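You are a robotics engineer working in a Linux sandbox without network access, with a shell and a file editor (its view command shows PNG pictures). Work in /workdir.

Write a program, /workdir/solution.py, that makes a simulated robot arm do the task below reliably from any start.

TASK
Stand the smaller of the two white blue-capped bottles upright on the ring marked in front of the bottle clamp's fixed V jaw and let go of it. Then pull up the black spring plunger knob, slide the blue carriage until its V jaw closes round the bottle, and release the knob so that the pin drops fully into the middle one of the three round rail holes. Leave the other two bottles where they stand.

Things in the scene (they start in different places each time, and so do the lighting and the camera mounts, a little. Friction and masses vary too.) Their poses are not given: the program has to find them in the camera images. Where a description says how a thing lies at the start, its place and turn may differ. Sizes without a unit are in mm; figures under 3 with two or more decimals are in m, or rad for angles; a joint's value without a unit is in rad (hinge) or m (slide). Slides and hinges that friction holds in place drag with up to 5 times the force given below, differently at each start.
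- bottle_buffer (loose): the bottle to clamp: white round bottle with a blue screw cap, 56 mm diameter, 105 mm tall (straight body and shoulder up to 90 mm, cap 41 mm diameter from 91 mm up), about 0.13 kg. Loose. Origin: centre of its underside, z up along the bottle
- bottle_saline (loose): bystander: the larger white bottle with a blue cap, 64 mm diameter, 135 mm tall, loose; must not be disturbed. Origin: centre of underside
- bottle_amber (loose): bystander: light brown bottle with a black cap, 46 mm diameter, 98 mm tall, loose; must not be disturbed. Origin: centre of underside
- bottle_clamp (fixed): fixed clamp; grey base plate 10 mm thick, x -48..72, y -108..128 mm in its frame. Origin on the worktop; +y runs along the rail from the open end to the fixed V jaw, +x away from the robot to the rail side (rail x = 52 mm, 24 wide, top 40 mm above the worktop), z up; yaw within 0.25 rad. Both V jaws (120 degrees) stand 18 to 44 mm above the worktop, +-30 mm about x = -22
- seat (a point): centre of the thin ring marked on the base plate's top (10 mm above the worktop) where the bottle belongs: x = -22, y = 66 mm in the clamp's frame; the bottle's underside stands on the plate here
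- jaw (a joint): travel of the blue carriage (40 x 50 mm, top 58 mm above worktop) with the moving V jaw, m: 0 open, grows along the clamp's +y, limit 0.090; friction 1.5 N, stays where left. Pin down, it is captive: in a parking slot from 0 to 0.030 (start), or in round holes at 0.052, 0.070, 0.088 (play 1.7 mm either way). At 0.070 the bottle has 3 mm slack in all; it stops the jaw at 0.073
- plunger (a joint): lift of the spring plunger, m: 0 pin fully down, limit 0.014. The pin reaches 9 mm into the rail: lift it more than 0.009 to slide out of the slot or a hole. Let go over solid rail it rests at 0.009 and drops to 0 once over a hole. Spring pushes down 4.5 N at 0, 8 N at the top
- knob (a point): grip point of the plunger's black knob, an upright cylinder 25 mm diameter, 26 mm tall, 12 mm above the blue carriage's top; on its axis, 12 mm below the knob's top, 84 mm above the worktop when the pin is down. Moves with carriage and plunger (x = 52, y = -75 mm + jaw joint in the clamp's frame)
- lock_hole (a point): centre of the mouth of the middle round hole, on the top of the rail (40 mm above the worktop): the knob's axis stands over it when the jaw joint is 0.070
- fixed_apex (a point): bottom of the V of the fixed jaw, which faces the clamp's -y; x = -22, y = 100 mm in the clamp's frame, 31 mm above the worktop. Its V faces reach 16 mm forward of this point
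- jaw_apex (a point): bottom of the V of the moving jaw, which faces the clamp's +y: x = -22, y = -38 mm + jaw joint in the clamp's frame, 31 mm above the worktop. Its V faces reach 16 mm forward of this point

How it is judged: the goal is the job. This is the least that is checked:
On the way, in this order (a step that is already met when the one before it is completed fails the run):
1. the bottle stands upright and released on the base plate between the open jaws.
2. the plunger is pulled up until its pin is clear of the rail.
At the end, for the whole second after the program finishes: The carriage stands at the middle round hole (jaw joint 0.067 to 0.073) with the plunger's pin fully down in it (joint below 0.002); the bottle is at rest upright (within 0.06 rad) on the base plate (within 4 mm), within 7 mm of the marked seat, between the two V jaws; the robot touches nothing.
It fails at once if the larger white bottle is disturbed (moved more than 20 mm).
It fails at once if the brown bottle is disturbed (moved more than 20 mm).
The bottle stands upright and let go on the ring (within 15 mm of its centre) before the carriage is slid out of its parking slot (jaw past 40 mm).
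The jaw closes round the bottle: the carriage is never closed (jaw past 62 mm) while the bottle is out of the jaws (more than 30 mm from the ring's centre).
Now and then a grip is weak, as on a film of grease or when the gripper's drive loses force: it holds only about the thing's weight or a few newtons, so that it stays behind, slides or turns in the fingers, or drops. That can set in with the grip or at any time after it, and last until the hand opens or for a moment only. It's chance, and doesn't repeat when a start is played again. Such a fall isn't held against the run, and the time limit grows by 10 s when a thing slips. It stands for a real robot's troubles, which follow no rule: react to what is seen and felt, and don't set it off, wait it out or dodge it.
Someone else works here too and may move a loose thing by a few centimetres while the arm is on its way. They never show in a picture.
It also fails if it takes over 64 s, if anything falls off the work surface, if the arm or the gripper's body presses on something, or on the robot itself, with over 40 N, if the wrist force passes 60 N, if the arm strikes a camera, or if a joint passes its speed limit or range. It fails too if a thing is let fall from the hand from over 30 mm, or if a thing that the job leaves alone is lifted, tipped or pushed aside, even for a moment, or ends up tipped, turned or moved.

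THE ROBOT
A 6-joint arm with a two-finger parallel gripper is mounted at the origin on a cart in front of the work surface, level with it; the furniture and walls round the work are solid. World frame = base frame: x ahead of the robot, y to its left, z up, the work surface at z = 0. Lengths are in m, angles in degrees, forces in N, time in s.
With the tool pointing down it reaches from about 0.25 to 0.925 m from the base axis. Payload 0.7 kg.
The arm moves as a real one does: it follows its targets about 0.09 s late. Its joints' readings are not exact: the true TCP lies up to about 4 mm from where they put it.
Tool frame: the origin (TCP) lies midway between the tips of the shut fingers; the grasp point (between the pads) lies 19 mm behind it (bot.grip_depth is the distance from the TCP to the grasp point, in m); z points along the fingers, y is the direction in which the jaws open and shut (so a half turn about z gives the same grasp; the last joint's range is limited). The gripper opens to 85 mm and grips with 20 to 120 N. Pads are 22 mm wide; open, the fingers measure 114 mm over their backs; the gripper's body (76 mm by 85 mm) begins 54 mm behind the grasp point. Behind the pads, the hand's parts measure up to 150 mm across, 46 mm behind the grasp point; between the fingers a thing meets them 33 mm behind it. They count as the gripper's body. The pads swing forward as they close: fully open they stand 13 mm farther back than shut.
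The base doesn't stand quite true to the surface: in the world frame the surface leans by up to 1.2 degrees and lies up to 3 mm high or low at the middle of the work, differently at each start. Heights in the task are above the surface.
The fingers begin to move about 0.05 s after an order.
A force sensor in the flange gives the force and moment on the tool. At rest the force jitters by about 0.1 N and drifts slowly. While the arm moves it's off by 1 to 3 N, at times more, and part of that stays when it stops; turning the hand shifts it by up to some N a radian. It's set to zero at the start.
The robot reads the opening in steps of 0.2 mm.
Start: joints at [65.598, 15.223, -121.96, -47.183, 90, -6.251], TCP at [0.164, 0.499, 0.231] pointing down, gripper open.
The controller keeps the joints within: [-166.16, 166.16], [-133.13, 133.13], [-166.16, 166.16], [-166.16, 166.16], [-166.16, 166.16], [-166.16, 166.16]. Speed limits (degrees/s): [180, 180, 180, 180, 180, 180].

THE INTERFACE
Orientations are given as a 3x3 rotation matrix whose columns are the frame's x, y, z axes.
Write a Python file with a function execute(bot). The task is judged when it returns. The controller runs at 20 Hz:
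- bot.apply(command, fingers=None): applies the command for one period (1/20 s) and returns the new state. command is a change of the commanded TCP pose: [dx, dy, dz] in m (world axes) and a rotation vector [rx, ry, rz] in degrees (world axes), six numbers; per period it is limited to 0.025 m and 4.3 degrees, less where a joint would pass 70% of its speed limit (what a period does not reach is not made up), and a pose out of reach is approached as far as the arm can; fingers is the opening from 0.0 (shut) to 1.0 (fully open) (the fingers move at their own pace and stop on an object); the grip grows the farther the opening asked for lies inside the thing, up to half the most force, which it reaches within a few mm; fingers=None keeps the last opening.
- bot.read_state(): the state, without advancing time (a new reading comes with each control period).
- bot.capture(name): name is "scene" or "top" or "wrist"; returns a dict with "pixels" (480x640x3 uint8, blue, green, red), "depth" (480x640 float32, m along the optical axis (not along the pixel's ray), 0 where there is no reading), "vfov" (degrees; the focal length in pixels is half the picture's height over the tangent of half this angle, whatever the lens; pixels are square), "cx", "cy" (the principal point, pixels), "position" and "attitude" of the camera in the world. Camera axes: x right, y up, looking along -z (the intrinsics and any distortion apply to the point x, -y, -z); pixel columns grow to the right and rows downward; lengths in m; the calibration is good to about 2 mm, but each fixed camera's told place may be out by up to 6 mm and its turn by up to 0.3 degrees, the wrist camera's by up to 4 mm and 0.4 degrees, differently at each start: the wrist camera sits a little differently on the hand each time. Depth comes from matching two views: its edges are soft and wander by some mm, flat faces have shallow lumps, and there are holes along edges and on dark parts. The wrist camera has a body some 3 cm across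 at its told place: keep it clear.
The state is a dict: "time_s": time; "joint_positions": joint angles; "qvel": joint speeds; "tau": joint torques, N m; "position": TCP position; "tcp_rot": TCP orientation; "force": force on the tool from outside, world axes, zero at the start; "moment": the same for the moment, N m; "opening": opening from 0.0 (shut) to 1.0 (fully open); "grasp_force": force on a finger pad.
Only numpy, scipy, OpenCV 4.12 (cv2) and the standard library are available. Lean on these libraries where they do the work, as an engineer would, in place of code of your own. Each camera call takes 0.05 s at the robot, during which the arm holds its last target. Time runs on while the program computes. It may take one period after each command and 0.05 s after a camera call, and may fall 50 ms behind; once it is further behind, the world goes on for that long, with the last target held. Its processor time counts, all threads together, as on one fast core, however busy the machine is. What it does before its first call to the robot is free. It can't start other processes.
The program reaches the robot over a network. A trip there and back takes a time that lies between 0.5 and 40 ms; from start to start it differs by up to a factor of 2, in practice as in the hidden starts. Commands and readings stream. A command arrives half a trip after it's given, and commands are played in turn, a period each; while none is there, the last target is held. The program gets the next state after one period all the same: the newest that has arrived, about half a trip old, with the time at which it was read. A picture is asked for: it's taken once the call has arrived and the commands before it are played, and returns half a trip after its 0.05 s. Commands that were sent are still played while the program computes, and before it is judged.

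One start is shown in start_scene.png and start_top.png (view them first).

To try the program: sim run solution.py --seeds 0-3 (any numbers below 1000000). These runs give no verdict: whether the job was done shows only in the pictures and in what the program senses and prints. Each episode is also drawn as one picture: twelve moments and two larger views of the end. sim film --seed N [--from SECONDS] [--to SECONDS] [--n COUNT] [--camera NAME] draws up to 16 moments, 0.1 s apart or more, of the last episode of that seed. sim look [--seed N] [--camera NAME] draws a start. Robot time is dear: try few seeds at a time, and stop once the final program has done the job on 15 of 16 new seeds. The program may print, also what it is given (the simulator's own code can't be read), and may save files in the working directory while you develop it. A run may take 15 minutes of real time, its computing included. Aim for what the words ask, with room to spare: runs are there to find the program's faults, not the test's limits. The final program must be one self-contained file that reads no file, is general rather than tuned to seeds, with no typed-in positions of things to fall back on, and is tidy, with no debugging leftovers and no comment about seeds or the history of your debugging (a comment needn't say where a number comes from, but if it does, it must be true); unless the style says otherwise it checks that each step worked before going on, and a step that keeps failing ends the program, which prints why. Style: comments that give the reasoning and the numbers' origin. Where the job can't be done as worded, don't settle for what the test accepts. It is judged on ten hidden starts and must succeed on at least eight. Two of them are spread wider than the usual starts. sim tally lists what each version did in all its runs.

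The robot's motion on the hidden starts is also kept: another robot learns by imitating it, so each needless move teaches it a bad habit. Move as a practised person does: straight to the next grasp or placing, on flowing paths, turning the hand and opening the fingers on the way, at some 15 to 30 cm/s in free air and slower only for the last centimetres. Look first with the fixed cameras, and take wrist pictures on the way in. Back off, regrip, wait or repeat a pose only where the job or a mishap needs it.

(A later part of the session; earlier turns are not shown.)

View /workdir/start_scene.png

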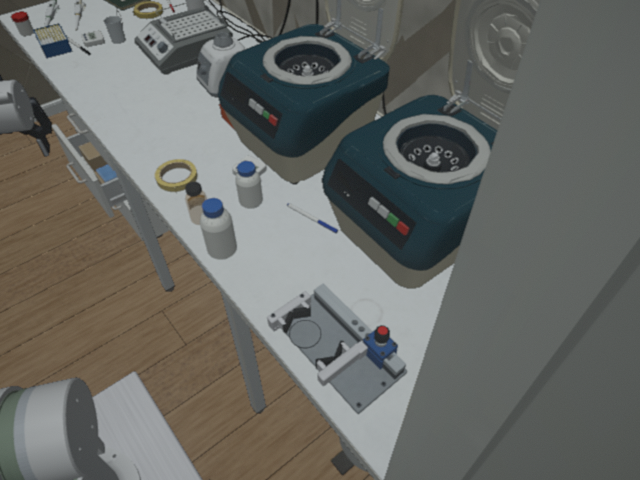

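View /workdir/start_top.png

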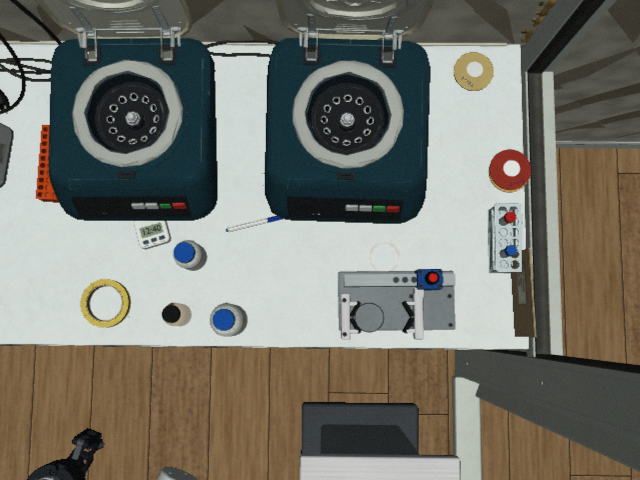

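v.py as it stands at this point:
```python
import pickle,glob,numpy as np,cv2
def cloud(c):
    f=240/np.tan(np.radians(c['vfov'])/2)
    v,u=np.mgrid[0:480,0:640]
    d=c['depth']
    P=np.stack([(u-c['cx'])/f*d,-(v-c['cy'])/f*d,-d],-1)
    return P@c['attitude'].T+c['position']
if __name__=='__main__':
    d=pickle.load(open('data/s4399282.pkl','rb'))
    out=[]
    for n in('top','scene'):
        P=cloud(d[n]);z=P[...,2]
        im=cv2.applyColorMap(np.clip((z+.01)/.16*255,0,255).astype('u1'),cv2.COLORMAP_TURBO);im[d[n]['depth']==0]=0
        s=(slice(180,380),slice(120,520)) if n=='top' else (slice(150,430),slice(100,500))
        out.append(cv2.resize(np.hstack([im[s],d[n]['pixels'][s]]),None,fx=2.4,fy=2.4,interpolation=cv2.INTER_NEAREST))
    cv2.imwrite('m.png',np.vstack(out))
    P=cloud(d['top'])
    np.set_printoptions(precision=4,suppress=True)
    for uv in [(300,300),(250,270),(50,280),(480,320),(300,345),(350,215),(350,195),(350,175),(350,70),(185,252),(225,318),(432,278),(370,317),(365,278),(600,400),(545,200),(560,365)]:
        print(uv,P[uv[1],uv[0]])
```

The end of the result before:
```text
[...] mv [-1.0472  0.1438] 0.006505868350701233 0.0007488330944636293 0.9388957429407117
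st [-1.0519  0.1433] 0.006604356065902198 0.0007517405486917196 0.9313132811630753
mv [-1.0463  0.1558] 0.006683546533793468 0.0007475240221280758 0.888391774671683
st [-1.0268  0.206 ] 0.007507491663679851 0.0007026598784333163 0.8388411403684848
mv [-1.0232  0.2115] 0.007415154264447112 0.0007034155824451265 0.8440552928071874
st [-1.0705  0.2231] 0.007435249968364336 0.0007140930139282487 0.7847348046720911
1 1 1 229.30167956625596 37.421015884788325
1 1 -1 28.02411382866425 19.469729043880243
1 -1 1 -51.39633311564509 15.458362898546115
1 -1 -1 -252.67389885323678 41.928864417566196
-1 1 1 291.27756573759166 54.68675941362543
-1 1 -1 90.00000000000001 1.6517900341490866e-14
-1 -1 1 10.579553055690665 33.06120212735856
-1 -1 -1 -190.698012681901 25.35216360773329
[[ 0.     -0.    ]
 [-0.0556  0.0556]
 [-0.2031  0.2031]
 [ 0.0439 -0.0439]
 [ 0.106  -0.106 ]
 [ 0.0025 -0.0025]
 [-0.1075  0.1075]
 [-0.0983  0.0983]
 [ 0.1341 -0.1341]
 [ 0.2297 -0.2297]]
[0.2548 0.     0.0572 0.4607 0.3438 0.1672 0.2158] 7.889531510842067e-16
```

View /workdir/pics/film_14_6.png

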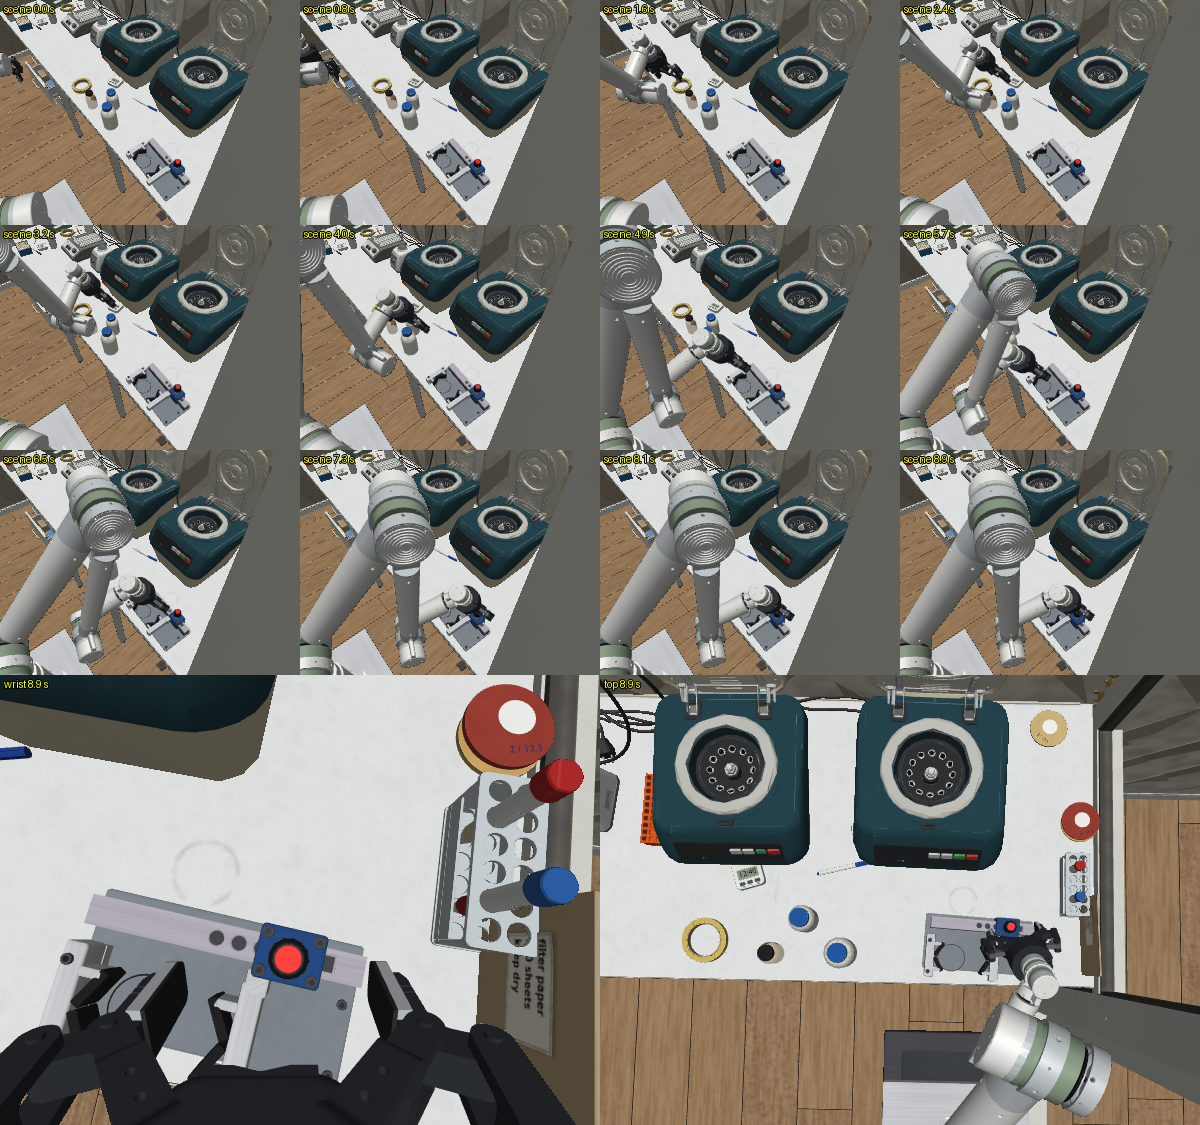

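```bash
cd /workdir; cat > k2.py <<'E'
from v import *
np.set_printoptions(precision=4,suppress=True,linewidth=200)
out=[]
for f in sorted(glob.glob('data/p*.pkl')):
    log,S=pickle.load(open(f,'rb'))
    for n,c,s in log[1:]:
        X=cloud(c);hsv=cv2.cvtColor(c['pixels'],cv2.COLOR_BGR2HSV);F=240/np.tan(np.radians(c['vfov'])/2)
        m=(c['depth']>0)&(abs(X[...,2])<.02)&(hsv[...,1]<30)&(X[...,0]>.39)
        Z=X[m];A=np.c_[Z[:,:2],np.ones(len(Z))];k=np.ones(len(Z),bool)
        for t in(.008,.005,.003,.002):
            co=np.linalg.lstsq(A[k],Z[k,2],rcond=None)[0];k=abs(A@co-Z[:,2])<t
        H=X[...,2]-X[...,:2]@co[:2]-co[2]
        blue=cv2.inRange(hsv,(103,90,30),(125,255,255)); red=cv2.inRange(hsv,(0,110,70),(8,255,255))|cv2.inRange(hsv,(172,110,70),(180,255,255))
        print(n,'mindepth',c['depth'][c['depth']>0].min())
        for nm,M in(('blue',blue),('red',red)):
            N,l,st,ce=cv2.connectedComponentsWithStats(M)
            for i in range(1,N):
                e=(cv2.erode((l==i).astype('u1'),np.ones((9,9)))>0)&(c['depth']>0)
                if e.sum()>50 and .08<np.median(H[e])<.14:
                    print('   ',nm,X[e].mean(0),'h %.4f'%np.median(H[e]),'dia %.4f'%(2*np.sqrt(st[i,4]/np.pi)*np.median(c['depth'][e])/F))
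                    if nm=='red' and st[i,4]<1200 and X[e][:,1].mean()>-.2:K=X[e].mean(0)
        if c is log[5][1] or c is log[6][1]:
          if c is log[6][1]:
            for h in(.01,.04):
                v,u=np.mgrid[0:600,0:900];x=K[0]+.04-v/4000;y=K[1]+.19-u/4000;P=np.stack([x,y,co[0]*x+co[1]*y+co[2]+h],-1)
                q=(P-c['position'])@c['attitude'];out.append(cv2.remap(c['pixels'],(c['cx']-F*q[...,0]/q[...,2]).astype('f4'),(c['cy']+F*q[...,1]/q[...,2]).astype('f4'),cv2.INTER_CUBIC))
cv2.imwrite('m.png',np.vstack([np.hstack(out[:2]),np.hstack(out[2:])]))
E
python3 k2.py
```

View /workdir/m.png

```text
mv mindepth 0.060395397
    blue [0.4478 0.383  0.1096] h 0.1053 dia 0.0389
    blue [0.4557 0.2709 0.1379] h 0.1352 dia 0.0441
mv mindepth 0.06049673
    blue [0.4483 0.3822 0.1096] h 0.1052 dia 0.0382
    blue [0.4566 0.2698 0.1383] h 0.1352 dia 0.0428
st mindepth 0.060623534
    blue [0.4484 0.382  0.1097] h 0.1052 dia 0.0387
    blue [0.4571 0.2695 0.1384] h 0.1352 dia 0.0424
mv mindepth 0.060582187
    blue [0.4477 0.3795 0.1093] h 0.1052 dia 0.0413
    blue [0.4558 0.2666 0.1382] h 0.1352 dia 0.0390
st mindepth 0.060565572
    blue [0.4585 0.2496 0.1302] h 0.1274 dia 0.0226
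    red [ 0.5372 -0.0222  0.0966] h 0.0969 dia 0.0171
mv mindepth 0.06059527
    red [ 0.5368 -0.0221  0.0966] h 0.0970 dia 0.0173
st mindepth 0.060560144
    red [ 0.5363 -0.0221  0.0963] h 0.0969 dia 0.0170
mv mindepth 0.06026164
    blue [0.4966 0.3405 0.1114] h 0.1050 dia 0.0393
    blue [0.4286 0.2586 0.1421] h 0.1349 dia 0.0419
mv mindepth 0.060908463
    blue [0.4972 0.3393 0.1116] h 0.1050 dia 0.0383
st mindepth 0.060962386
    blue [0.4971 0.339  0.1116] h 0.1050 dia 0.0386
mv mindepth 0.06085807
    blue [0.4953 0.3359 0.1117] h 0.1050 dia 0.0411
    blue [0.4276 0.2506 0.1426] h 0.1349 dia 0.0387
st mindepth 0.061040375
    red [ 0.4896 -0.0992  0.1029] h 0.0966 dia 0.0168
mv mindepth 0.06096004
    red [ 0.4894 -0.0993  0.1028] h 0.0967 dia 0.0169
st mindepth 0.061015196
    blue [ 0.5525 -0.2324  0.1249] h 0.1216 dia 0.0248
    red [ 0.6173 -0.2346  0.1252] h 0.1221 dia 0.0198
    red [ 0.4891 -0.0995  0.1027] h 0.0966 dia 0.0172
```

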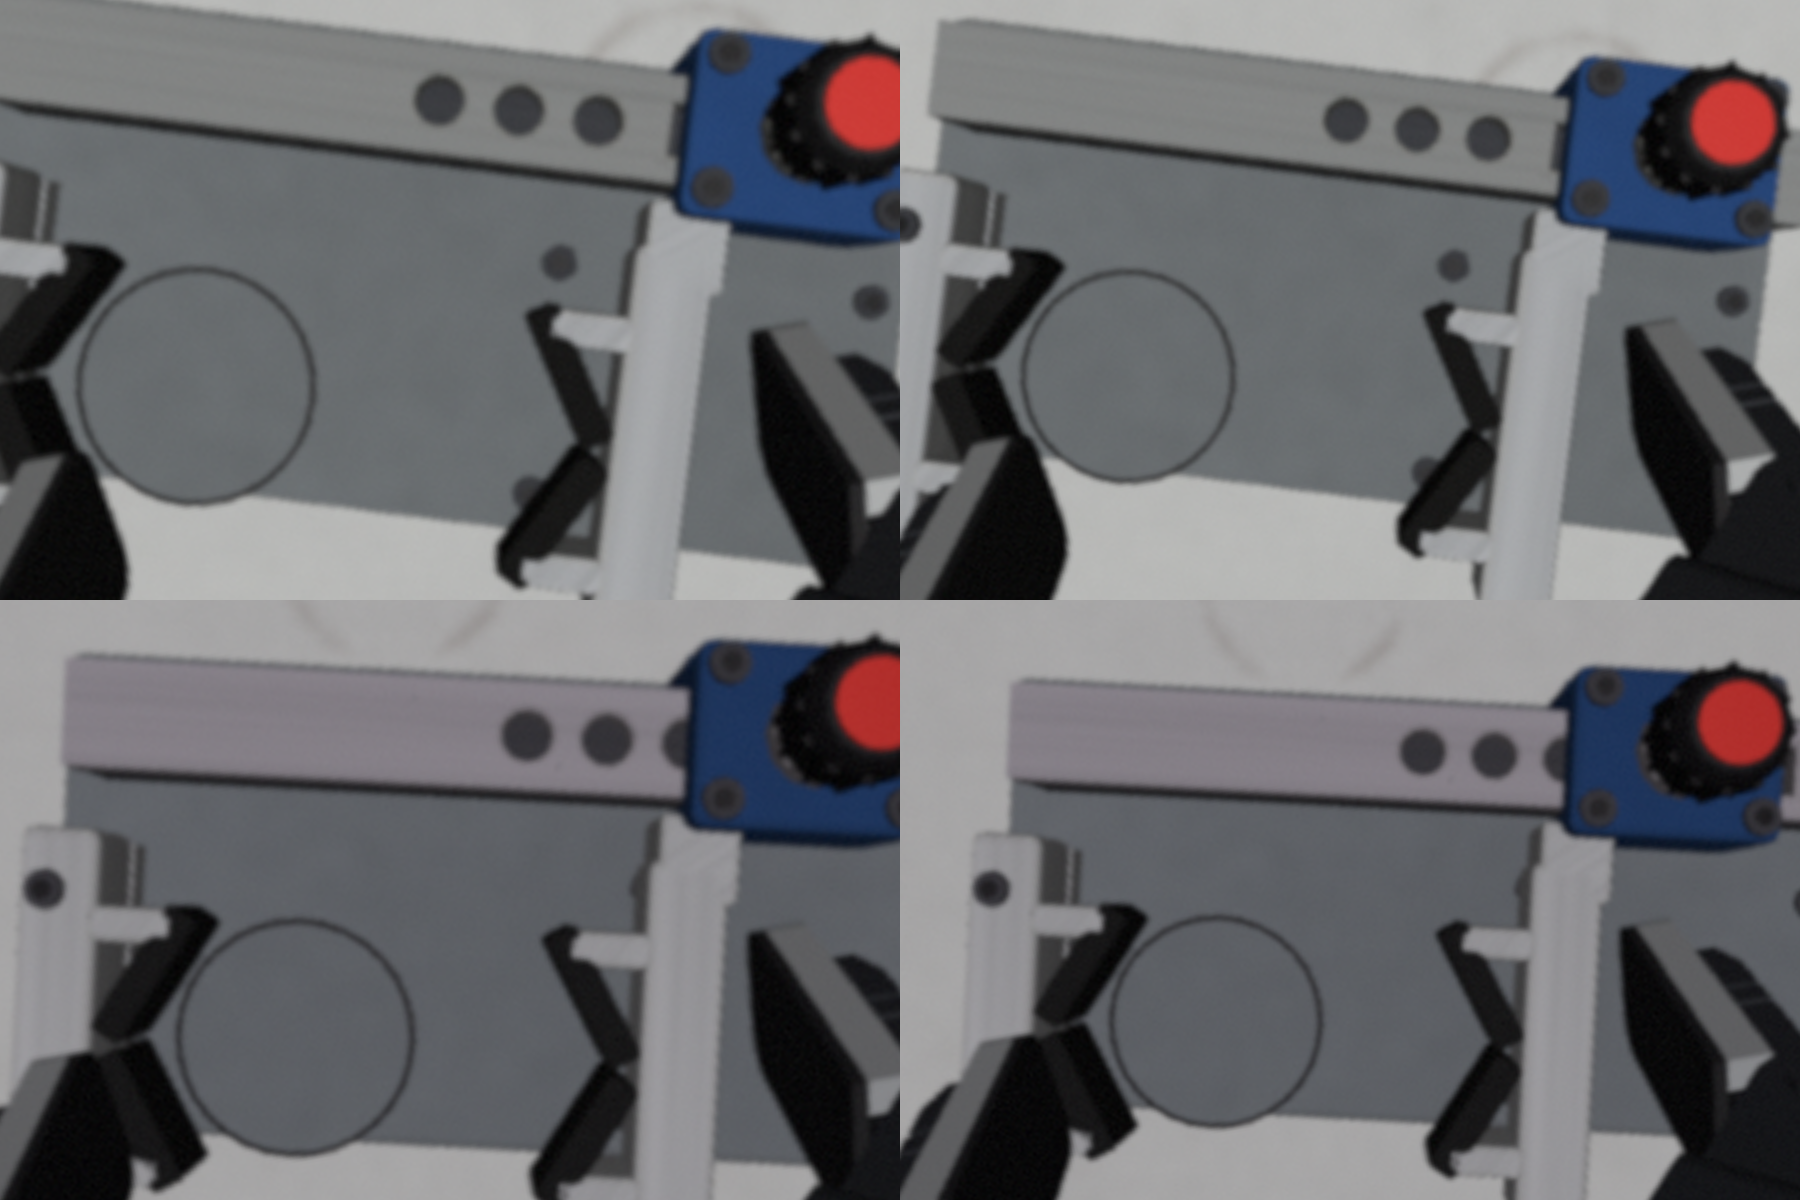

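```bash
cd /workdir; cat > solution.py <<'E'
"""Stand the small blue-capped bottle in the bottle clamp, then close and lock the clamp.

The fixed cameras give the layout and an obstacle map, good to a centimetre or so. Wrist
pictures taken on the way in give the last millimetre, and the force sensor confirms contacts.

Everything is in the bench frame: the world frame turned so that the worktop is level.
A hand pose is [x, y, z, yaw, lean] of the grasp point (m, degrees). Lean tips the hand back
about its closing axis: the pads stay upright, but the hand's body and the wrist camera
move away from the centrifuges that stand close behind the work.
"""
from collections import deque, namedtuple

import cv2
import numpy as np
from scipy import ndimage
from scipy.optimize import least_squares
from scipy.spatial.transform import Rotation

# ---- The things (m). From the task's description unless marked as measured. ----
Kind = namedtuple("Kind", "radius height cap_radius")  # cap radii as measured in wrist pictures
BUFFER = Kind(0.028, 0.105, 0.0195)
SALINE = Kind(0.032, 0.135, 0.0205)
AMBER = Kind(0.023, 0.098, 0.0160)
CAP_HEIGHT = 0.014

SEAT = np.array([-0.022, 0.066])   # in the clamp's frame
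RAIL_X, KNOB_Y = 0.052, -0.075     # the knob's axis with the jaw joint at 0
HOLES = (0.052, 0.070, 0.088)      # jaw joint values
LOCK = HOLES[1]
PLATE_TOP, RAIL_TOP, JAW_TOP = 0.010, 0.040, 0.044
KNOB_DIAMETER = 0.025
KNOB_TOP = 0.0967                  # measured: the red disc on the knob, pin down
DISC_RADIUS, RING_RADIUS, HOLE_RADIUS = 0.0085, 0.0294, 0.0056  # measured in wrist pictures

# ---- The robot. Link lengths are fitted to its joint and TCP readings. ----
PERIOD = 0.05
STROKE = 0.085
GRIP_DEPTH = 0.0187
SHOULDER_Z, SIDE_OFFSET = 0.2548, 0.0572
UPPER_ARM, FOREARM, WRIST_LINK, TOOL = 0.4607, 0.3438, 0.1672, 0.2158
JOINT_RANGE = 159.0                # 7 degrees inside the controller's limit

# ---- Choices. ----
SPEED, ACCEL, TURN_RATE = 0.29, 1.1, 65.0  # peaks; the controller allows 86 degrees/s
BOTTLE_GRIP_Z = 0.083   # on the body, with the cap 22 mm above the grasp point (33 mm fit)
KNOB_GRIP_Z = 0.089     # a leaning pad's lowest corner stays 9 mm above the carriage
KNOB_OPENING = 0.050    # 12 mm of room on each side of the knob
PULL = 0.012            # between the 9 mm that free the pin and the stop at 14 mm
MARGINS = (0.003, 0.006, 0.010, 0.015, 0.020, 0.025)  # clearances that poses are graded by
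TRAVEL_MARGIN = 0.015
BUMP_FORCE = 25.0       # well under the 40 N and 60 N limits, as the arm stops 0.15 s late
ATTEMPTS = 4


class Mishap(Exception):
    """A step did not work; the hand recovers and the step is tried again."""


def turn2d(degrees):
    c, s = np.cos(np.radians(degrees)), np.sin(np.radians(degrees))
    return np.array([[c, -s], [s, c]])


def circle(radius, count):
    angle = np.linspace(0, 2 * np.pi, count, endpoint=False)
    return radius * np.c_[np.cos(angle), np.sin(angle)]


def shift(x=0.0, y=0.0, z=0.0):
    return np.array([x, y, z, 0.0, 0.0])


def hand_rotation(pose):
    """Tool axes for a pose, or for an array of poses."""
    angles = np.asarray(pose)[..., 3:5] * [1, -1]
    return Rotation.from_euler("ZY", angles, degrees=True).as_matrix() * [1, -1, -1]


# ======================================= Seeing =======================================

class Picture:
    """One capture, with its geometry in the bench frame."""

    def __init__(self, shot, to_bench=np.eye(3), origin=np.zeros(3)):
        self.pixels, self.depth = shot["pixels"], shot["depth"]
        self.hsv = cv2.cvtColor(self.pixels, cv2.COLOR_BGR2HSV)
        self.focal = self.depth.shape[0] / 2 / np.tan(np.radians(shot["vfov"]) / 2)
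        self.centre = np.array([shot["cx"], shot["cy"]])
        self.rot = to_bench @ shot["attitude"]
        self.pos = to_bench @ (shot["position"] - origin)
        self.plane = np.zeros(3)

    def rays(self, u, v):
        x, y = (u - self.centre[0]) / self.focal, (self.centre[1] - v) / self.focal
        return np.stack([x, y, -np.ones_like(x)], -1) @ self.rot.T

    def points(self, mask=True, step=1):
        """3-D points of the masked pixels that have a depth."""
        v, u = np.nonzero(((self.depth > 0) & mask)[::step, ::step])
        v, u = v * step, u * step
        return self.pos + self.rays(u, v) * self.depth[v, u, None]

    def at_height(self, uv, z):
        """Where pixels' rays cross the level z."""
        rays = self.rays(uv[..., 0], uv[..., 1])
        return self.pos[:2] + rays[..., :2] * (z - self.pos[2]) / rays[..., 2:]

    def sample(self, image, xy, z):
        """Image values at the points xy (rows x columns x 2) on the level z."""
        p = (np.dstack([xy, np.full(xy.shape[:2], z)]) - self.pos) @ self.rot
        uv = self.centre + self.focal * p[..., :2] / p[..., 2:] * [-1, 1]
        return cv2.remap(image, uv.astype(np.float32), None, cv2.INTER_LINEAR)

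    def fit_worktop(self):
        """Fit z = a x + b y + c to the pale points near z = 0, dropping clutter in rounds."""
        p = self.points((self.hsv[..., 1] < 60) & (self.hsv[..., 2] > 70), step=6)
        p = p[(np.abs(p[:, 2]) < 0.03) & (np.hypot(p[:, 0], p[:, 1]) > 0.3)]  # not the cart
        if len(p) < 150:
            raise Mishap("the worktop is not in view")
        rows = np.c_[p[:, :2], np.ones(len(p))]
        # Clutter only ever stands above the worktop, so begin with the lower points.
        keep = p[:, 2] < np.percentile(p[:, 2], 70)
        for _ in range(5):
            self.plane = np.linalg.lstsq(rows[keep], p[keep, 2], rcond=None)[0]
            error = np.abs(rows @ self.plane - p[:, 2])
            keep = error < 3 * np.median(error[keep])
        return self

    def ground(self, xy):
        return self.plane[:2] @ xy[:2] + self.plane[2]

    def blue(self):
        return cv2.inRange(self.hsv, (103, 90, 30), (125, 255, 255))

    def red(self):
        return (cv2.inRange(self.hsv, (0, 90, 70), (8, 255, 255))
                | cv2.inRange(self.hsv, (172, 90, 70), (180, 255, 255)))

    def dark(self):
        return cv2.inRange(self.hsv, (0, 0, 0), (180, 255, 60))

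    def blobs(self, mask, least=30):
        """Each blob's outline and the median 3-D point of its core (None without depth)."""
        mask = cv2.morphologyEx(mask, cv2.MORPH_OPEN, np.ones((3, 3), np.uint8))
        for outline in cv2.findContours(mask, cv2.RETR_EXTERNAL, cv2.CHAIN_APPROX_NONE)[0]:
            if cv2.contourArea(outline) < least:
                continue
            u0, v0, w, h = cv2.boundingRect(outline)
            inside = ndimage.distance_transform_cdt(np.pad(mask[v0:v0 + h, u0:u0 + w], 1))
            v, u = np.nonzero(inside > 0.5 * inside.max())  # depth is soft near edges
            v, u = v + v0 - 1, u + u0 - 1
            depth = self.depth[v, u]
            core = (self.pos + self.rays(u, v) * depth[:, None])[depth > 0]
            yield outline[:, 0], np.median(core, axis=0) if len(core) > 3 else None


def fit_cap(pic, outline, z, radius, height):
    """Axis of an upright cylinder, top at z, from its outline; None if it isn't one.

    A ray through the outline grazes the cylinder somewhere between its top and bottom.
    The robust loss discounts the part of the outline that a finger may be hiding.
    """
    outline = outline[::len(outline) // 60 + 1].astype(float)
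    top = pic.at_height(outline, z)
    drop = pic.at_height(outline, z - height) - top

    def miss(axis):
        along = np.clip(((axis - top) * drop).sum(1) / ((drop ** 2).sum(1) + 1e-12), 0, 1)
        return np.linalg.norm(top + along[:, None] * drop - axis, axis=1) - radius

    pixel = (pic.pos[2] - z) / pic.focal
    fit = least_squares(miss, (top + drop / 2).mean(0), loss="cauchy", f_scale=0.001,
                        xtol=1e-4, max_nfev=15)
    good = np.abs(fit.fun) < 0.001 + pixel
    spread = np.ptp(top[good], axis=0).min() if good.any() else 0.0
    return np.r_[fit.x, z] if good.mean() > 0.55 and spread > 1.2 * radius else None


def find_blue_caps(pic):
    """Top centres of the blue bottle caps in view."""
    caps = []
    for outline, core in pic.blobs(pic.blue(), least=150):
        # 80 mm lies between the blue carriage (58 mm) and the lower cap (105 mm).
        if core is not None and core[2] - pic.ground(core) > 0.080:
            caps.append(fit_cap(pic, outline, core[2], BUFFER.cap_radius, CAP_HEIGHT))
    return [cap for cap in caps if cap is not None]


def find_black_caps(pic):
    """Top centres of caps like the brown bottle's. Black has no depth: its height is assumed."""
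    caps = []
    for outline, _ in pic.blobs(pic.dark(), least=120):
        rim = pic.at_height(outline.astype(float), AMBER.height)
        centre, radius = cv2.minEnclosingCircle(rim.astype(np.float32))
        filled = cv2.contourArea(rim.astype(np.float32)) / (np.pi * radius ** 2)
        if 0.014 < radius < 0.024 and filled > 0.6:
            z = pic.ground(np.array(centre)) + AMBER.height
            caps.append(fit_cap(pic, outline, z, AMBER.cap_radius, CAP_HEIGHT))
    return [cap for cap in caps if cap is not None]


def find_knob(pic, height=None):
    """Centre of the knob's red top: the red disc that has the blue carriage below it."""
    blue = pic.blue()
    for outline, core in pic.blobs(pic.red()):
        if core is None or not 0.070 < core[2] - pic.ground(core) < 0.120:
            continue
        z = core[2] if height is None else pic.ground(core) + height
        disc = fit_cap(pic, outline, z, DISC_RADIUS, 0.0)
        if disc is not None:
            around = pic.sample(blue, disc[:2] + circle(0.019, 32)[None], pic.ground(disc) + 0.058)
            if np.mean(around > 0) > 0.1:
                return disc
    return None


def nearest(points, xy, within):
    close = [p for p in points if np.linalg.norm(p[:2] - xy[:2]) < within]
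    return min(close, key=lambda p: np.linalg.norm(p[:2] - xy[:2]), default=None)


def find_mark(pic, xy, z, reach, radius, ring):
    """Find a dark ring or disc on the level z within reach of xy; returns (centre, score 0..1).

    The level is resampled as seen from straight above and matched with a drawing of the mark.
    """
    cell = 0.0005
    half, slack = round(radius / cell) + 5, round(reach / cell)
    axis = np.arange(-half - slack, half + slack + 1) * cell
    grid = np.dstack(np.meshgrid(axis, axis, indexing="ij"))
    view = pic.sample(pic.hsv[..., 2].astype(np.float32), xy + grid, z)
    beyond = np.linalg.norm(grid[slack:-slack, slack:-slack], axis=2) - radius
    if ring:  # keep only thin dark lines, and cap their contrast so that none dominates
        lines = cv2.morphologyEx(view, cv2.MORPH_BLACKHAT, np.ones((11, 11), np.uint8))
        view = np.minimum(lines / (view + lines + 20), 0.25)
        drawing = np.exp(-(beyond / 0.0008) ** 2)
    else:
        drawing = np.tanh(beyond / 0.0006)
    score = cv2.matchTemplate(view, drawing.astype(np.float32), cv2.TM_CCOEFF_NORMED)
    score = cv2.resize(score, None, fx=3, fy=3, interpolation=cv2.INTER_CUBIC)
    peak = np.array(np.unravel_index(score.argmax(), score.shape))
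    return xy + ((peak - 1) / 3 - slack) * cell, float(score.max())


class Clamp:
    """The clamp's pose and jaw joint, and the worktop's height beside it."""

    def __init__(self, pic):
        """First estimate, from above: the knob and the ring fix the yaw and the jaw joint."""
        knob = find_knob(pic, KNOB_TOP)
        if knob is None:
            raise Mishap("the clamp's knob is not in view")
        # The ring lies about 145 mm from the knob, within 0.25 rad of this direction.
        guess = knob[:2] + SEAT - [RAIL_X, KNOB_Y + 0.015]
        ring, score = find_mark(pic, guess, PLATE_TOP, 0.055, RING_RADIUS, ring=True)
        if score < 0.2:
            raise Mishap("the clamp's ring is not in view")
        self.xy, self.yaw, self.jaw, self.z = knob[:2] - [RAIL_X, KNOB_Y], 0.0, 0.015, 0.0
        self.fit([(SEAT, ring)], knob, yaw_doubt=15.0)

    def place(self, local):
        return self.xy + np.asarray(local) @ turn2d(self.yaw).T

    def rail(self, jaw):
        """The knob's axis for a jaw joint value."""
        return self.place([RAIL_X, KNOB_Y + jaw])

    def along(self):
        return turn2d(self.yaw)[:, 1]

    def fit(self, marks, knob, yaw_doubt):
        """Fit to marks [(in the clamp's frame, as seen)] and the knob, each good to 0.5 mm."""
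        def miss(p):
            pairs = marks + ([] if knob is None else [([RAIL_X, KNOB_Y + p[3]], knob[:2])])
            errors = [(p[:2] + turn2d(p[2]) @ local - seen) / 0.0005 for local, seen in pairs]
            return np.r_[np.ravel(errors), (p[2] - self.yaw) / yaw_doubt, (p[3] - self.jaw) / 0.05]

        p = least_squares(miss, [*self.xy, self.yaw, self.jaw], x_scale=[1, 1, 500, 1]).x
        self.xy, self.yaw, self.jaw = p[:2], p[2], p[3]

    def refine(self, pic):
        """Correct the pose from a wrist picture; returns whether two or more marks were seen."""
        z = pic.ground(self.xy)
        knob = find_knob(pic)
        # Either the ring or the knob takes out the top camera's offset. Only then is it
        # certain which hole is which, as they lie 18 mm apart.
        ring, score = find_mark(pic, self.place(SEAT), z + PLATE_TOP, 0.022, RING_RADIUS, True)
        if score > 0.4:
            marks, offset = [(SEAT, ring)], ring - self.place(SEAT)
        elif knob is not None:
            marks, offset = [], knob[:2] - self.rail(self.jaw)
        else:
            return False
        for jaw in HOLES:
            hole, score = find_mark(pic, self.rail(jaw) + offset, z + RAIL_TOP, 0.005,
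                                    HOLE_RADIUS, ring=False)
            if score > 0.9:
                marks.append((np.array([RAIL_X, KNOB_Y + jaw]), hole))
        if len(marks) + (knob is not None) < 2:
            return False
        self.fit(marks, knob, yaw_doubt=0.5)
        self.z = z
        return True


# ====================================== Planning ======================================

def block(x, y, behind):
    """Points on a box given by ranges in the tool's x and y and behind the grasp point."""
    axes = [np.linspace(a, b, int(np.ceil(abs(b - a) / 0.016)) + 1) for a, b in (x, y, behind)]
    return np.stack(np.meshgrid(*axes), -1).reshape(-1, 3) * [1, 1, -1]


def hand_points(opening):
    """The hand's shape in the tool frame, from the description's dimensions."""
    pad, knuckle = opening / 2, 0.075 - 0.13 * (STROKE - opening)
    finger = np.vstack([block((-0.011, 0.011), (pad, pad + 0.0145), (-0.019, 0.019)),
                        block((-0.019, 0.019), (pad, (pad + 0.0145 + knuckle) / 2), (0.02, 0.035))])
    return np.vstack([finger, finger * [1, -1, 1],
                      block((-0.019, 0.019), (-knuckle, knuckle), (0.037, 0.060)),
                      block((-0.038, 0.038), (-0.0425, 0.0425), (0.054, 0.054)),
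                      block((-0.042, 0.042), (-0.0425, 0.0425), (0.100, 0.100)),
                      block((-0.045, 0.045), (-0.045, 0.045), (0.160, 0.160)),
                      block((0.045, 0.100), (-0.008, 0.031), (0.105, 0.105))])  # wrist camera


def within_joint_range(poses):
    """Leaning close to the base folds the elbow and wrist past their range: rule that out."""
    tool_z = hand_rotation(poses)[..., 2]
    wrist = poses[:, :3] - (TOOL - GRIP_DEPTH) * tool_z
    radius = np.hypot(wrist[:, 0], wrist[:, 1])
    base = np.arctan2(wrist[:, 1], wrist[:, 0]) - np.arcsin(SIDE_OFFSET / radius)
    pitch = np.arctan2(tool_z[:, 0] * np.cos(base) + tool_z[:, 1] * np.sin(base), -tool_z[:, 2])
    out = np.sqrt(radius ** 2 - SIDE_OFFSET ** 2) - WRIST_LINK * np.cos(pitch)
    up = wrist[:, 2] - SHOULDER_Z - WRIST_LINK * np.sin(pitch)
    bend = (out ** 2 + up ** 2 - UPPER_ARM ** 2 - FOREARM ** 2) / (2 * UPPER_ARM * FOREARM)
    elbow = -np.arccos(np.clip(bend, -1, 1))
    shoulder = np.arctan2(out, up) + np.arctan2(FOREARM * np.sin(elbow),
                                                UPPER_ARM + FOREARM * np.cos(elbow))
    joints = np.degrees([elbow, np.pi / 2 - pitch - shoulder + elbow,
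                         base - np.radians(poses[:, 3])])
    return np.all(np.abs(joints) < JOINT_RANGE, axis=0)


def ease(u):
    u = np.clip(u, 0, 1)
    return u * u * (3 - 2 * u)


def unease(s):
    return 0.5 - np.sin(np.arcsin(1 - 2 * np.clip(s, 0, 1)) / 3)


class Move(namedtuple("Move", "start duration change bulge", defaults=[0.0])):
    """A smooth change of pose. Moves overlap in time and add up, which rounds the corners."""

    def at(self, time):
        s = ease((time - self.start) / self.duration)
        return s * self.change + 4 * s * (1 - s) * self.bulge


def move_time(change, speed=SPEED):
    """The eased profile peaks at 1.5 times its mean speed and at 6 d / T^2 in acceleration."""
    distance = np.linalg.norm(change[:3])
    return max(1.5 * distance / speed, np.sqrt(6 * distance / ACCEL),
               1.5 * np.linalg.norm(change[3:]) / TURN_RATE, 0.15)


class Scene:
    """What stands on the bench: the clamp, the bottles and a height map of all the rest."""
    CELL, CORNER, SHAPE = 0.003, np.array([0.27, -0.42]), (180, 400)  # covers the arm's reach here

    def __init__(self, top):
        self.clamp = Clamp(top)
        caps = sorted(find_blue_caps(top), key=lambda cap: cap[2])
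        if len(caps) != 2:
            raise Mishap(f"{len(caps)} blue-capped bottles in view instead of two")
        self.bottles = {BUFFER: caps[0], SALINE: caps[1]}  # cap top centres
        for cap in find_black_caps(top):
            near = top.points(step=2)
            near = near[np.linalg.norm(near[:, :2] - cap[:2], axis=1) < 0.02, 2]
            free = np.linalg.norm(cap[:2] - self.clamp.rail(self.clamp.jaw)) > 0.04
            if free and len(near) and abs(np.percentile(near, 80) - AMBER.height) < 0.025:
                self.bottles[AMBER] = cap
        self.z = 0.0  # the worktop's height as the hand meets it

        # The bottles and the clamp are left out of the map and drawn in where last seen.
        p = top.points()
        keep = np.linalg.norm(p[:, :2] - self.clamp.rail(self.clamp.jaw), axis=1) > 0.035
        keep |= p[:, 2] > KNOB_TOP + 0.015
        for kind, cap in self.bottles.items():
            keep &= ((np.linalg.norm(p[:, :2] - cap[:2], axis=1) > kind.radius + 0.018)
                     | (p[:, 2] > kind.height + 0.015))
        cells = self.cells(p)
        inside = np.all((cells > 0) & (cells < np.array(self.SHAPE) - 1), axis=1)
        heights = np.full(self.SHAPE, -1, np.float32)
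        np.maximum.at(heights, tuple(cells[inside].T), np.where(keep, p[:, 2], 0)[inside])
        # Closing fills the holes that dark parts leave; the median drops stray readings.
        heights = cv2.morphologyEx(heights, cv2.MORPH_CLOSE, np.ones((9, 9), np.uint8))
        heights = cv2.medianBlur(heights, 3)
        bench = ndimage.binary_fill_holes(heights > -0.03)
        self.from_edge = ndimage.distance_transform_edt(bench) * self.CELL
        self.fixed = np.maximum(heights, 0)

    def cells(self, points):
        cells = np.rint((np.asarray(points)[..., :2] - self.CORNER) / self.CELL).astype(np.int32)
        return np.clip(cells, 0, np.array(self.SHAPE, np.int32) - 1)

    def heights(self, without=()):
        """The height map with the things drawn in, but for the one being handled."""
        heights, clamp = self.fixed.copy(), self.clamp

        def draw(outline, z):
            layer = cv2.fillConvexPoly(np.zeros_like(heights), self.cells(outline)[:, ::-1].copy(), z)
            np.maximum(heights, layer, out=heights)

        draw(clamp.place([[-0.06, -0.108], [0.072, -0.108], [0.072, 0.128], [-0.06, 0.128]]), JAW_TOP)
        if "knob" not in without:
            draw(clamp.rail(clamp.jaw) + circle(0.033, 12), 0.058)
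            draw(clamp.rail(clamp.jaw) + circle(KNOB_DIAMETER / 2, 12), KNOB_TOP + 0.01)
        for kind, cap in self.bottles.items():
            if kind not in without:
                top = max(cap[2] - self.z, kind.height)
                draw(cap[:2] + circle(kind.radius, 16), top - CAP_HEIGHT)
                draw(cap[:2] + circle(kind.cap_radius + 0.002, 16), top)
        return heights

    def grown(self, heights, margin):
        size = 2 * round(margin / self.CELL) + 1
        disc = cv2.getStructuringElement(cv2.MORPH_ELLIPSE, (size, size))
        return cv2.dilate(heights, disc) + margin + self.z

    def body(self, poses, opening, carrying=False):
        """Points of the hand, and of the carried bottle's base, relative to each grasp point."""
        body = hand_points(opening) @ hand_rotation(poses).transpose(0, 2, 1)
        if carrying:
            base = np.c_[circle(BUFFER.radius, 12), np.full(12, -BOTTLE_GRIP_Z)]
            body = np.concatenate([body, np.broadcast_to(base, (len(poses), 12, 3))], axis=1)
        return body

    def lowest(self, grown, poses, body):
        """The lowest height of the grasp point at which each pose is clear of the grown map."""
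        cells = self.cells(poses[:, None, :2] + body[..., :2])
        return (grown[cells[..., 0], cells[..., 1]] - body[..., 2]).max(axis=1)

    def crowding(self, poses, opening, without):
        """A cost for each pose: 0 with 25 mm all round, infinite if it collides or can't be held.

        As the map has no overhangs, the way straight down to a clear pose is clear as well.
        """
        heights, body = self.heights(without), self.body(poses, opening)
        room = np.zeros(len(poses))
        for margin in MARGINS:
            # Low things only count from the side: the hand is meant to come close above them.
            grown = self.grown(np.where(heights > 0.065, heights, 0), margin)
            room[self.lowest(grown, poses, body) <= poses[:, 2]] = margin
        cost = 6 * (1 - room / MARGINS[-1]) ** 2
        return np.where((room > 0) & within_joint_range(poses), cost, np.inf)

    def route(self, start, goal, opening, carrying=False):
        """Moves that rise, cross and sink to the goal, overlapping as far as is clear.

        Of a straight way and a few bowed ones the quickest is taken. With the bottle in hand,
        height counts against a way, and a bow must stay over the bench, in case it slips.
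        """
        grown = self.grown(self.heights([BUFFER] if carrying else []), TRAVEL_MARGIN)
        across = (goal - start) * [1, 1, 0, 1, 1]
        length = np.linalg.norm(across[:2])
        side = shift(-across[1], across[0]) / max(length, 1e-6)
        u = np.linspace(0, 1, 31)
        s = ease(u)
        body = self.body(start + s[:, None] * across, opening, carrying)
        # The ends themselves are known to be clear, though not by the travel margin.
        sweep = length + 0.1 * np.radians(np.linalg.norm(across[3:]))
        under_way = np.minimum(s, 1 - s) * sweep > 0.002
        options = []
        for bow in (0, 0.03, -0.03, 0.06, -0.06, 0.09, -0.09):
            path = start + s[:, None] * across + (4 * s * (1 - s) * bow)[:, None] * side
            inland = self.from_edge[tuple(self.cells(path).T)]
            if bow and (not carrying or abs(bow) > 0.3 * length
                        or inland.min() < min(inland[0], inland[-1], 0.05)):
                continue
            need = np.where(under_way, self.lowest(grown, path, body), -1)
            top = max(need.max(), start[2], goal[2])
            rise, sink = shift(z=top - start[2]), shift(z=goal[2] - top)
            t_cross = move_time(across) * (1 + 2 * (bow / max(length, 1e-6)) ** 2)
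            t_rise = move_time(rise, 0.7 * SPEED) if rise[2] > 0 else 1e-3
            t_sink = move_time(sink, 0.7 * SPEED) if sink[2] < 0 else 1e-3
            risen = t_rise * unease((need - start[2]) / max(rise[2], 1e-9))
            cross_at = max(0, (risen - u * t_cross).max())
            sunk = t_sink * unease((top - need) / max(-sink[2], 1e-9))
            late = np.where(need > goal[2], cross_at + u * t_cross - sunk, 0)
            sink_at = max(late.max(), t_rise, cross_at + 0.9 * t_cross - t_sink)
            cost = max(cross_at + t_cross, sink_at + t_sink) + (10 * top if carrying else 0)
            options.append((cost, [Move(0, t_rise, rise), Move(cross_at, t_cross, across, bow * side),
                                   Move(sink_at, t_sink, sink)]))
        return min(options, key=lambda option: option[0])[1]

    def update_bottles(self, pic, holding=False):
        """Take in the bottles that a wrist picture shows; returns whether the small one is."""
        self.z = pic.ground(pic.pos)
        seen = False
        for cap in find_blue_caps(pic):
            height = cap[2] - pic.ground(cap)
            if abs(height - SALINE.height) < 0.006 and not holding:
                self.bottles[SALINE] = cap
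            elif BUFFER.height - 0.006 < height < BUFFER.height + PLATE_TOP + 0.006:
                self.bottles[BUFFER], seen = cap, True
        if AMBER in self.bottles:
            cap = nearest(find_black_caps(pic), self.bottles[AMBER], 0.08)
            if cap is not None and np.linalg.norm(cap[:2] - self.clamp.rail(self.clamp.jaw)) > 0.04:
                self.bottles[AMBER] = cap
        return seen


# ======================================= Moving =======================================

class Arm:
    """Plays overlapping moves, one control period at a time, and watches the force."""

    def __init__(self, bot, to_bench, origin):
        self.bot, self.to_bench, self.origin = bot, to_bench, origin
        self.forces = deque(maxlen=4)
        self.take(bot.read_state())
        self.sent = self.state["position"], self.state["tcp_rot"]
        x_axis = to_bench @ self.state["tcp_rot"][:, 0]
        self.pose = np.r_[self.position, np.degrees([np.arctan2(x_axis[1], x_axis[0]),
                                                     np.arcsin(x_axis[2])])]
        self.base, self.moves, self.time = self.pose.copy(), [], 0.0
        self.velocity = np.zeros(5)
        self.fingers = STROKE
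        self.camera_error = 0.0  # of the wrist camera's told place, along the tool's y

    def take(self, state):
        self.state = state
        self.rot = self.to_bench @ state["tcp_rot"]
        self.position = (self.to_bench @ (state["position"] - self.origin)
                         - GRIP_DEPTH * self.rot[:, 2])
        self.force = self.to_bench @ state["force"]
        self.forces.append(self.force)
        self.opening = state["opening"] * STROKE

    def mean_force(self):
        return np.mean(self.forces, axis=0)

    def goal(self):
        return self.base + sum(move.change for move in self.moves)

    def time_left(self):
        return max([move.start + move.duration - self.time for move in self.moves], default=0.0)

    def distance_left(self):
        return np.linalg.norm((self.goal() - self.pose)[:3])

    def add(self, *moves):
        self.moves += [move._replace(start=move.start + self.time) for move in moves]

    def steer(self, goal, duration=None, delay=0.0):
        """Blend in whatever it takes to end at the goal."""
        change = goal - self.goal()
        self.add(Move(delay, duration or move_time(change), change))

    def brake(self, duration=0.3):
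        """Drop the plan and slow down evenly: the second half of an eased move does that."""
        change = self.velocity * 2 * duration / 1.5
        self.base, self.moves = self.pose - change / 2, []
        self.add(Move(-duration, 2 * duration, change))

    def halt(self):
        """Stop on contact: take back the lead that the target has over the arm."""
        self.base, self.moves = np.r_[self.position, self.pose[3:]], []
        self.tick(guard=False)

    def tick(self, guard=True):
        self.time += PERIOD
        pose = self.base + sum(move.at(self.time) for move in self.moves)
        self.velocity, self.pose = (pose - self.pose) / PERIOD, pose
        if self.time_left() <= 1e-9:
            self.base, self.moves = pose, []
        rot = self.to_bench.T @ hand_rotation(pose)
        tcp = self.to_bench.T @ pose[:3] + self.origin + GRIP_DEPTH * rot[:, 2]
        turn = Rotation.from_matrix(rot @ self.sent[1].T).as_rotvec(degrees=True)
        self.take(self.bot.apply(np.r_[tcp - self.sent[0], turn], self.fingers / STROKE))
        self.sent = tcp, rot
        if guard and np.linalg.norm(self.force) > BUMP_FORCE:
            self.halt()
            raise Mishap("the hand bumped into something")

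    def run(self, until=lambda: False, dwell=0.0, guard=True):
        """Play the moves and then dwell; returns True if the condition cut that short."""
        for _ in range(int(np.ceil((self.time_left() + dwell) / PERIOD - 1e-6))):
            if until():
                return True
            self.tick(guard)
        return until()

    def close(self, width):
        """Shut the fingers on a thing of this width and check that they have it."""
        self.fingers = width - 0.012  # far enough inside the thing for the full grip
        openings = deque([np.inf], maxlen=3)

        def stopped():
            openings.append(self.opening)
            return np.ptp(openings) < 0.0005 and self.opening < width + 0.004

        self.run(stopped, dwell=1.2)
        if abs(self.opening - width) > 0.004:
            raise Mishap(f"the fingers closed to {self.opening * 1e3:.0f} mm, "
                         f"not {width * 1e3:.0f} mm")

    def release(self, opening):
        """Open; returns as soon as the pads are 3 mm off the thing, so the hand can leave."""
        clear = min(self.opening + 0.006, opening - 0.001)
        self.fingers = opening
        self.run(lambda: self.opening > clear, dwell=1.0, guard=False)

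    def look(self):
        pic = Picture(self.bot.capture("wrist"), self.to_bench, self.origin)
        pic.pos -= self.camera_error * self.rot[:, 1]
        return pic.fit_worktop()


# ======================================= The job =======================================

def level_bench(shots):
    """The worktop's tilt from the fixed cameras. Their heights are too rough to use (1 cm), so
    it is laid through z = 0 at the middle of the work, which is true to 3 mm."""
    pics = [Picture(shot).fit_worktop() for shot in shots]
    slope = np.mean([pic.plane[:2] for pic in pics], axis=0)
    things = find_blue_caps(pics[0]) + [find_knob(pics[0], KNOB_TOP)]
    things = [thing[:2] for thing in things if thing is not None]
    if not things:
        raise Mishap("neither the bottles nor the clamp are in view")
    return Rotation.from_rotvec([-slope[1], slope[0], 0]).as_matrix(), np.r_[np.mean(things, 0), 0]


class Job:
    YAWS = np.arange(-70.0, 131.0, 10.0)
    LEANS = (0.0, 10.0, 20.0, 30.0)

    def __init__(self, bot):
        self.bot = bot
        shots = [bot.capture("top"), bot.capture("scene")]
        to_bench, middle = level_bench(shots)
        # Turn about the middle of the work, so that bench and world coordinates agree there.
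        self.frame = to_bench, middle - to_bench.T @ middle
        self.scene = Scene(self.top_view(shots[0]))
        self.clamp = self.scene.clamp
        self.seat_from_top = self.clamp.place(SEAT)
        self.arm = Arm(bot, *self.frame)
        self.home = self.arm.pose.copy()

    def top_view(self, shot):
        """The top camera's picture, lowered or raised to put its own worktop at z = 0."""
        pic = Picture(shot, *self.frame).fit_worktop()
        pic.pos[2] -= pic.ground(pic.pos)
        pic.plane[2] -= pic.ground(pic.pos)
        return pic

    # ---- Choosing the hand's poses ----

    def poses_at(self, point, yaws):
        return np.array([[*point, yaw, lean] for lean in self.LEANS for yaw in yaws])

    def choose_bottle_poses(self):
        """Pick and place poses with room around them and little turning in between.

        They share their lean, since the bottle has to stay upright.
        """
        scene, shape = self.scene, (len(self.LEANS), len(self.YAWS))
        cap = scene.bottles[BUFFER]
        picks = self.poses_at(cap + [0, 0, BOTTLE_GRIP_Z - BUFFER.height], self.YAWS)
        places = self.poses_at([*self.clamp.place(SEAT), scene.z + PLATE_TOP + BOTTLE_GRIP_Z],
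                               self.YAWS)
        pick_cost = (scene.crowding(picks, STROKE, [BUFFER]) + picks[:, 4] / 100
                     + np.abs(picks[:, 3] - self.arm.pose[3]) / 300)
        # With the fingers in line with the rail the camera sees the ring past the bottle.
        place_cost = (scene.crowding(places, STROKE, [BUFFER])
                      + ((places[:, 3] - self.clamp.yaw) / 70) ** 2)
        cost = (pick_cost.reshape(shape)[:, :, None] + place_cost.reshape(shape)[:, None, :]
                + np.abs(self.YAWS[:, None] - self.YAWS) / 200)
        if np.isinf(cost.min()):
            raise Mishap("there is no room for the hand round the bottle")
        lean, pick, place = np.unravel_index(cost.argmin(), cost.shape)
        return picks[lean * shape[1] + pick], places[lean * shape[1] + place]

    def choose_knob_pose(self):
        """A pose that is clear at both ends of the slide, best with the fingers in line with
        the rail: then a pad pushes the knob along, and friction only has to hold the spring."""
        clamp, turns = self.clamp, np.arange(-40.0, 41.0, 10.0)
        ends = [self.poses_at([*clamp.rail(jaw), clamp.z + KNOB_GRIP_Z], clamp.yaw + turns)
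                for jaw in (clamp.jaw, LOCK)]
        cost = self.scene.crowding(np.vstack(ends), KNOB_OPENING, ["knob"]).reshape(2, -1).max(0)
        cost += np.abs(ends[0][:, 3] - clamp.yaw) / 60 + np.abs(ends[0][:, 4] - self.arm.pose[4]) / 100
        if np.isinf(cost.min()):
            raise Mishap("there is no room for the hand round the knob")
        return ends[0][cost.argmin()]

    def travel(self, goal, opening, carrying=False):
        self.arm.add(*self.scene.route(self.arm.goal(), goal, opening, carrying))

    # ---- The bottle ----

    def reach_bottle(self):
        """Fly to just above the bottle, looking twice on the way in, as it may have been moved."""
        arm, scene = self.arm, self.scene
        above = shift(z=0.058)  # the fingertips 15 mm over the cap
        for _ in range(ATTEMPTS):
            pick, place = self.choose_bottle_poses()
            self.travel(pick + above, STROKE)
            for distance, slack in ((0.10, 0.025), (0.012, 0.005)):
                arm.run(lambda: arm.distance_left() < distance)
                seen = scene.update_bottles(arm.look())
                point = scene.bottles[BUFFER] + [0, 0, BOTTLE_GRIP_Z - BUFFER.height]
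                error, pick[:3] = np.linalg.norm((point - pick[:3])[:2]), point
                if error > slack or scene.crowding(pick[None], STROKE, [BUFFER])[0] > self.worst:
                    arm.brake()
                    break
                arm.steer(pick + above, 0.4 if distance > 0.05 else 0.2)
            else:
                if not seen:
                    raise Mishap("the bottle is not where it was")
                return pick, place
        raise Mishap("the bottle's place keeps changing")

    worst = 5.0

    def held_cap(self, pic):
        """The held bottle's cap relative to the grasp point, in the tool frame; None if gone."""
        camera = pic.pos + self.arm.camera_error * self.arm.rot[:, 1]
        raise NotImplementedError
E
echo
```

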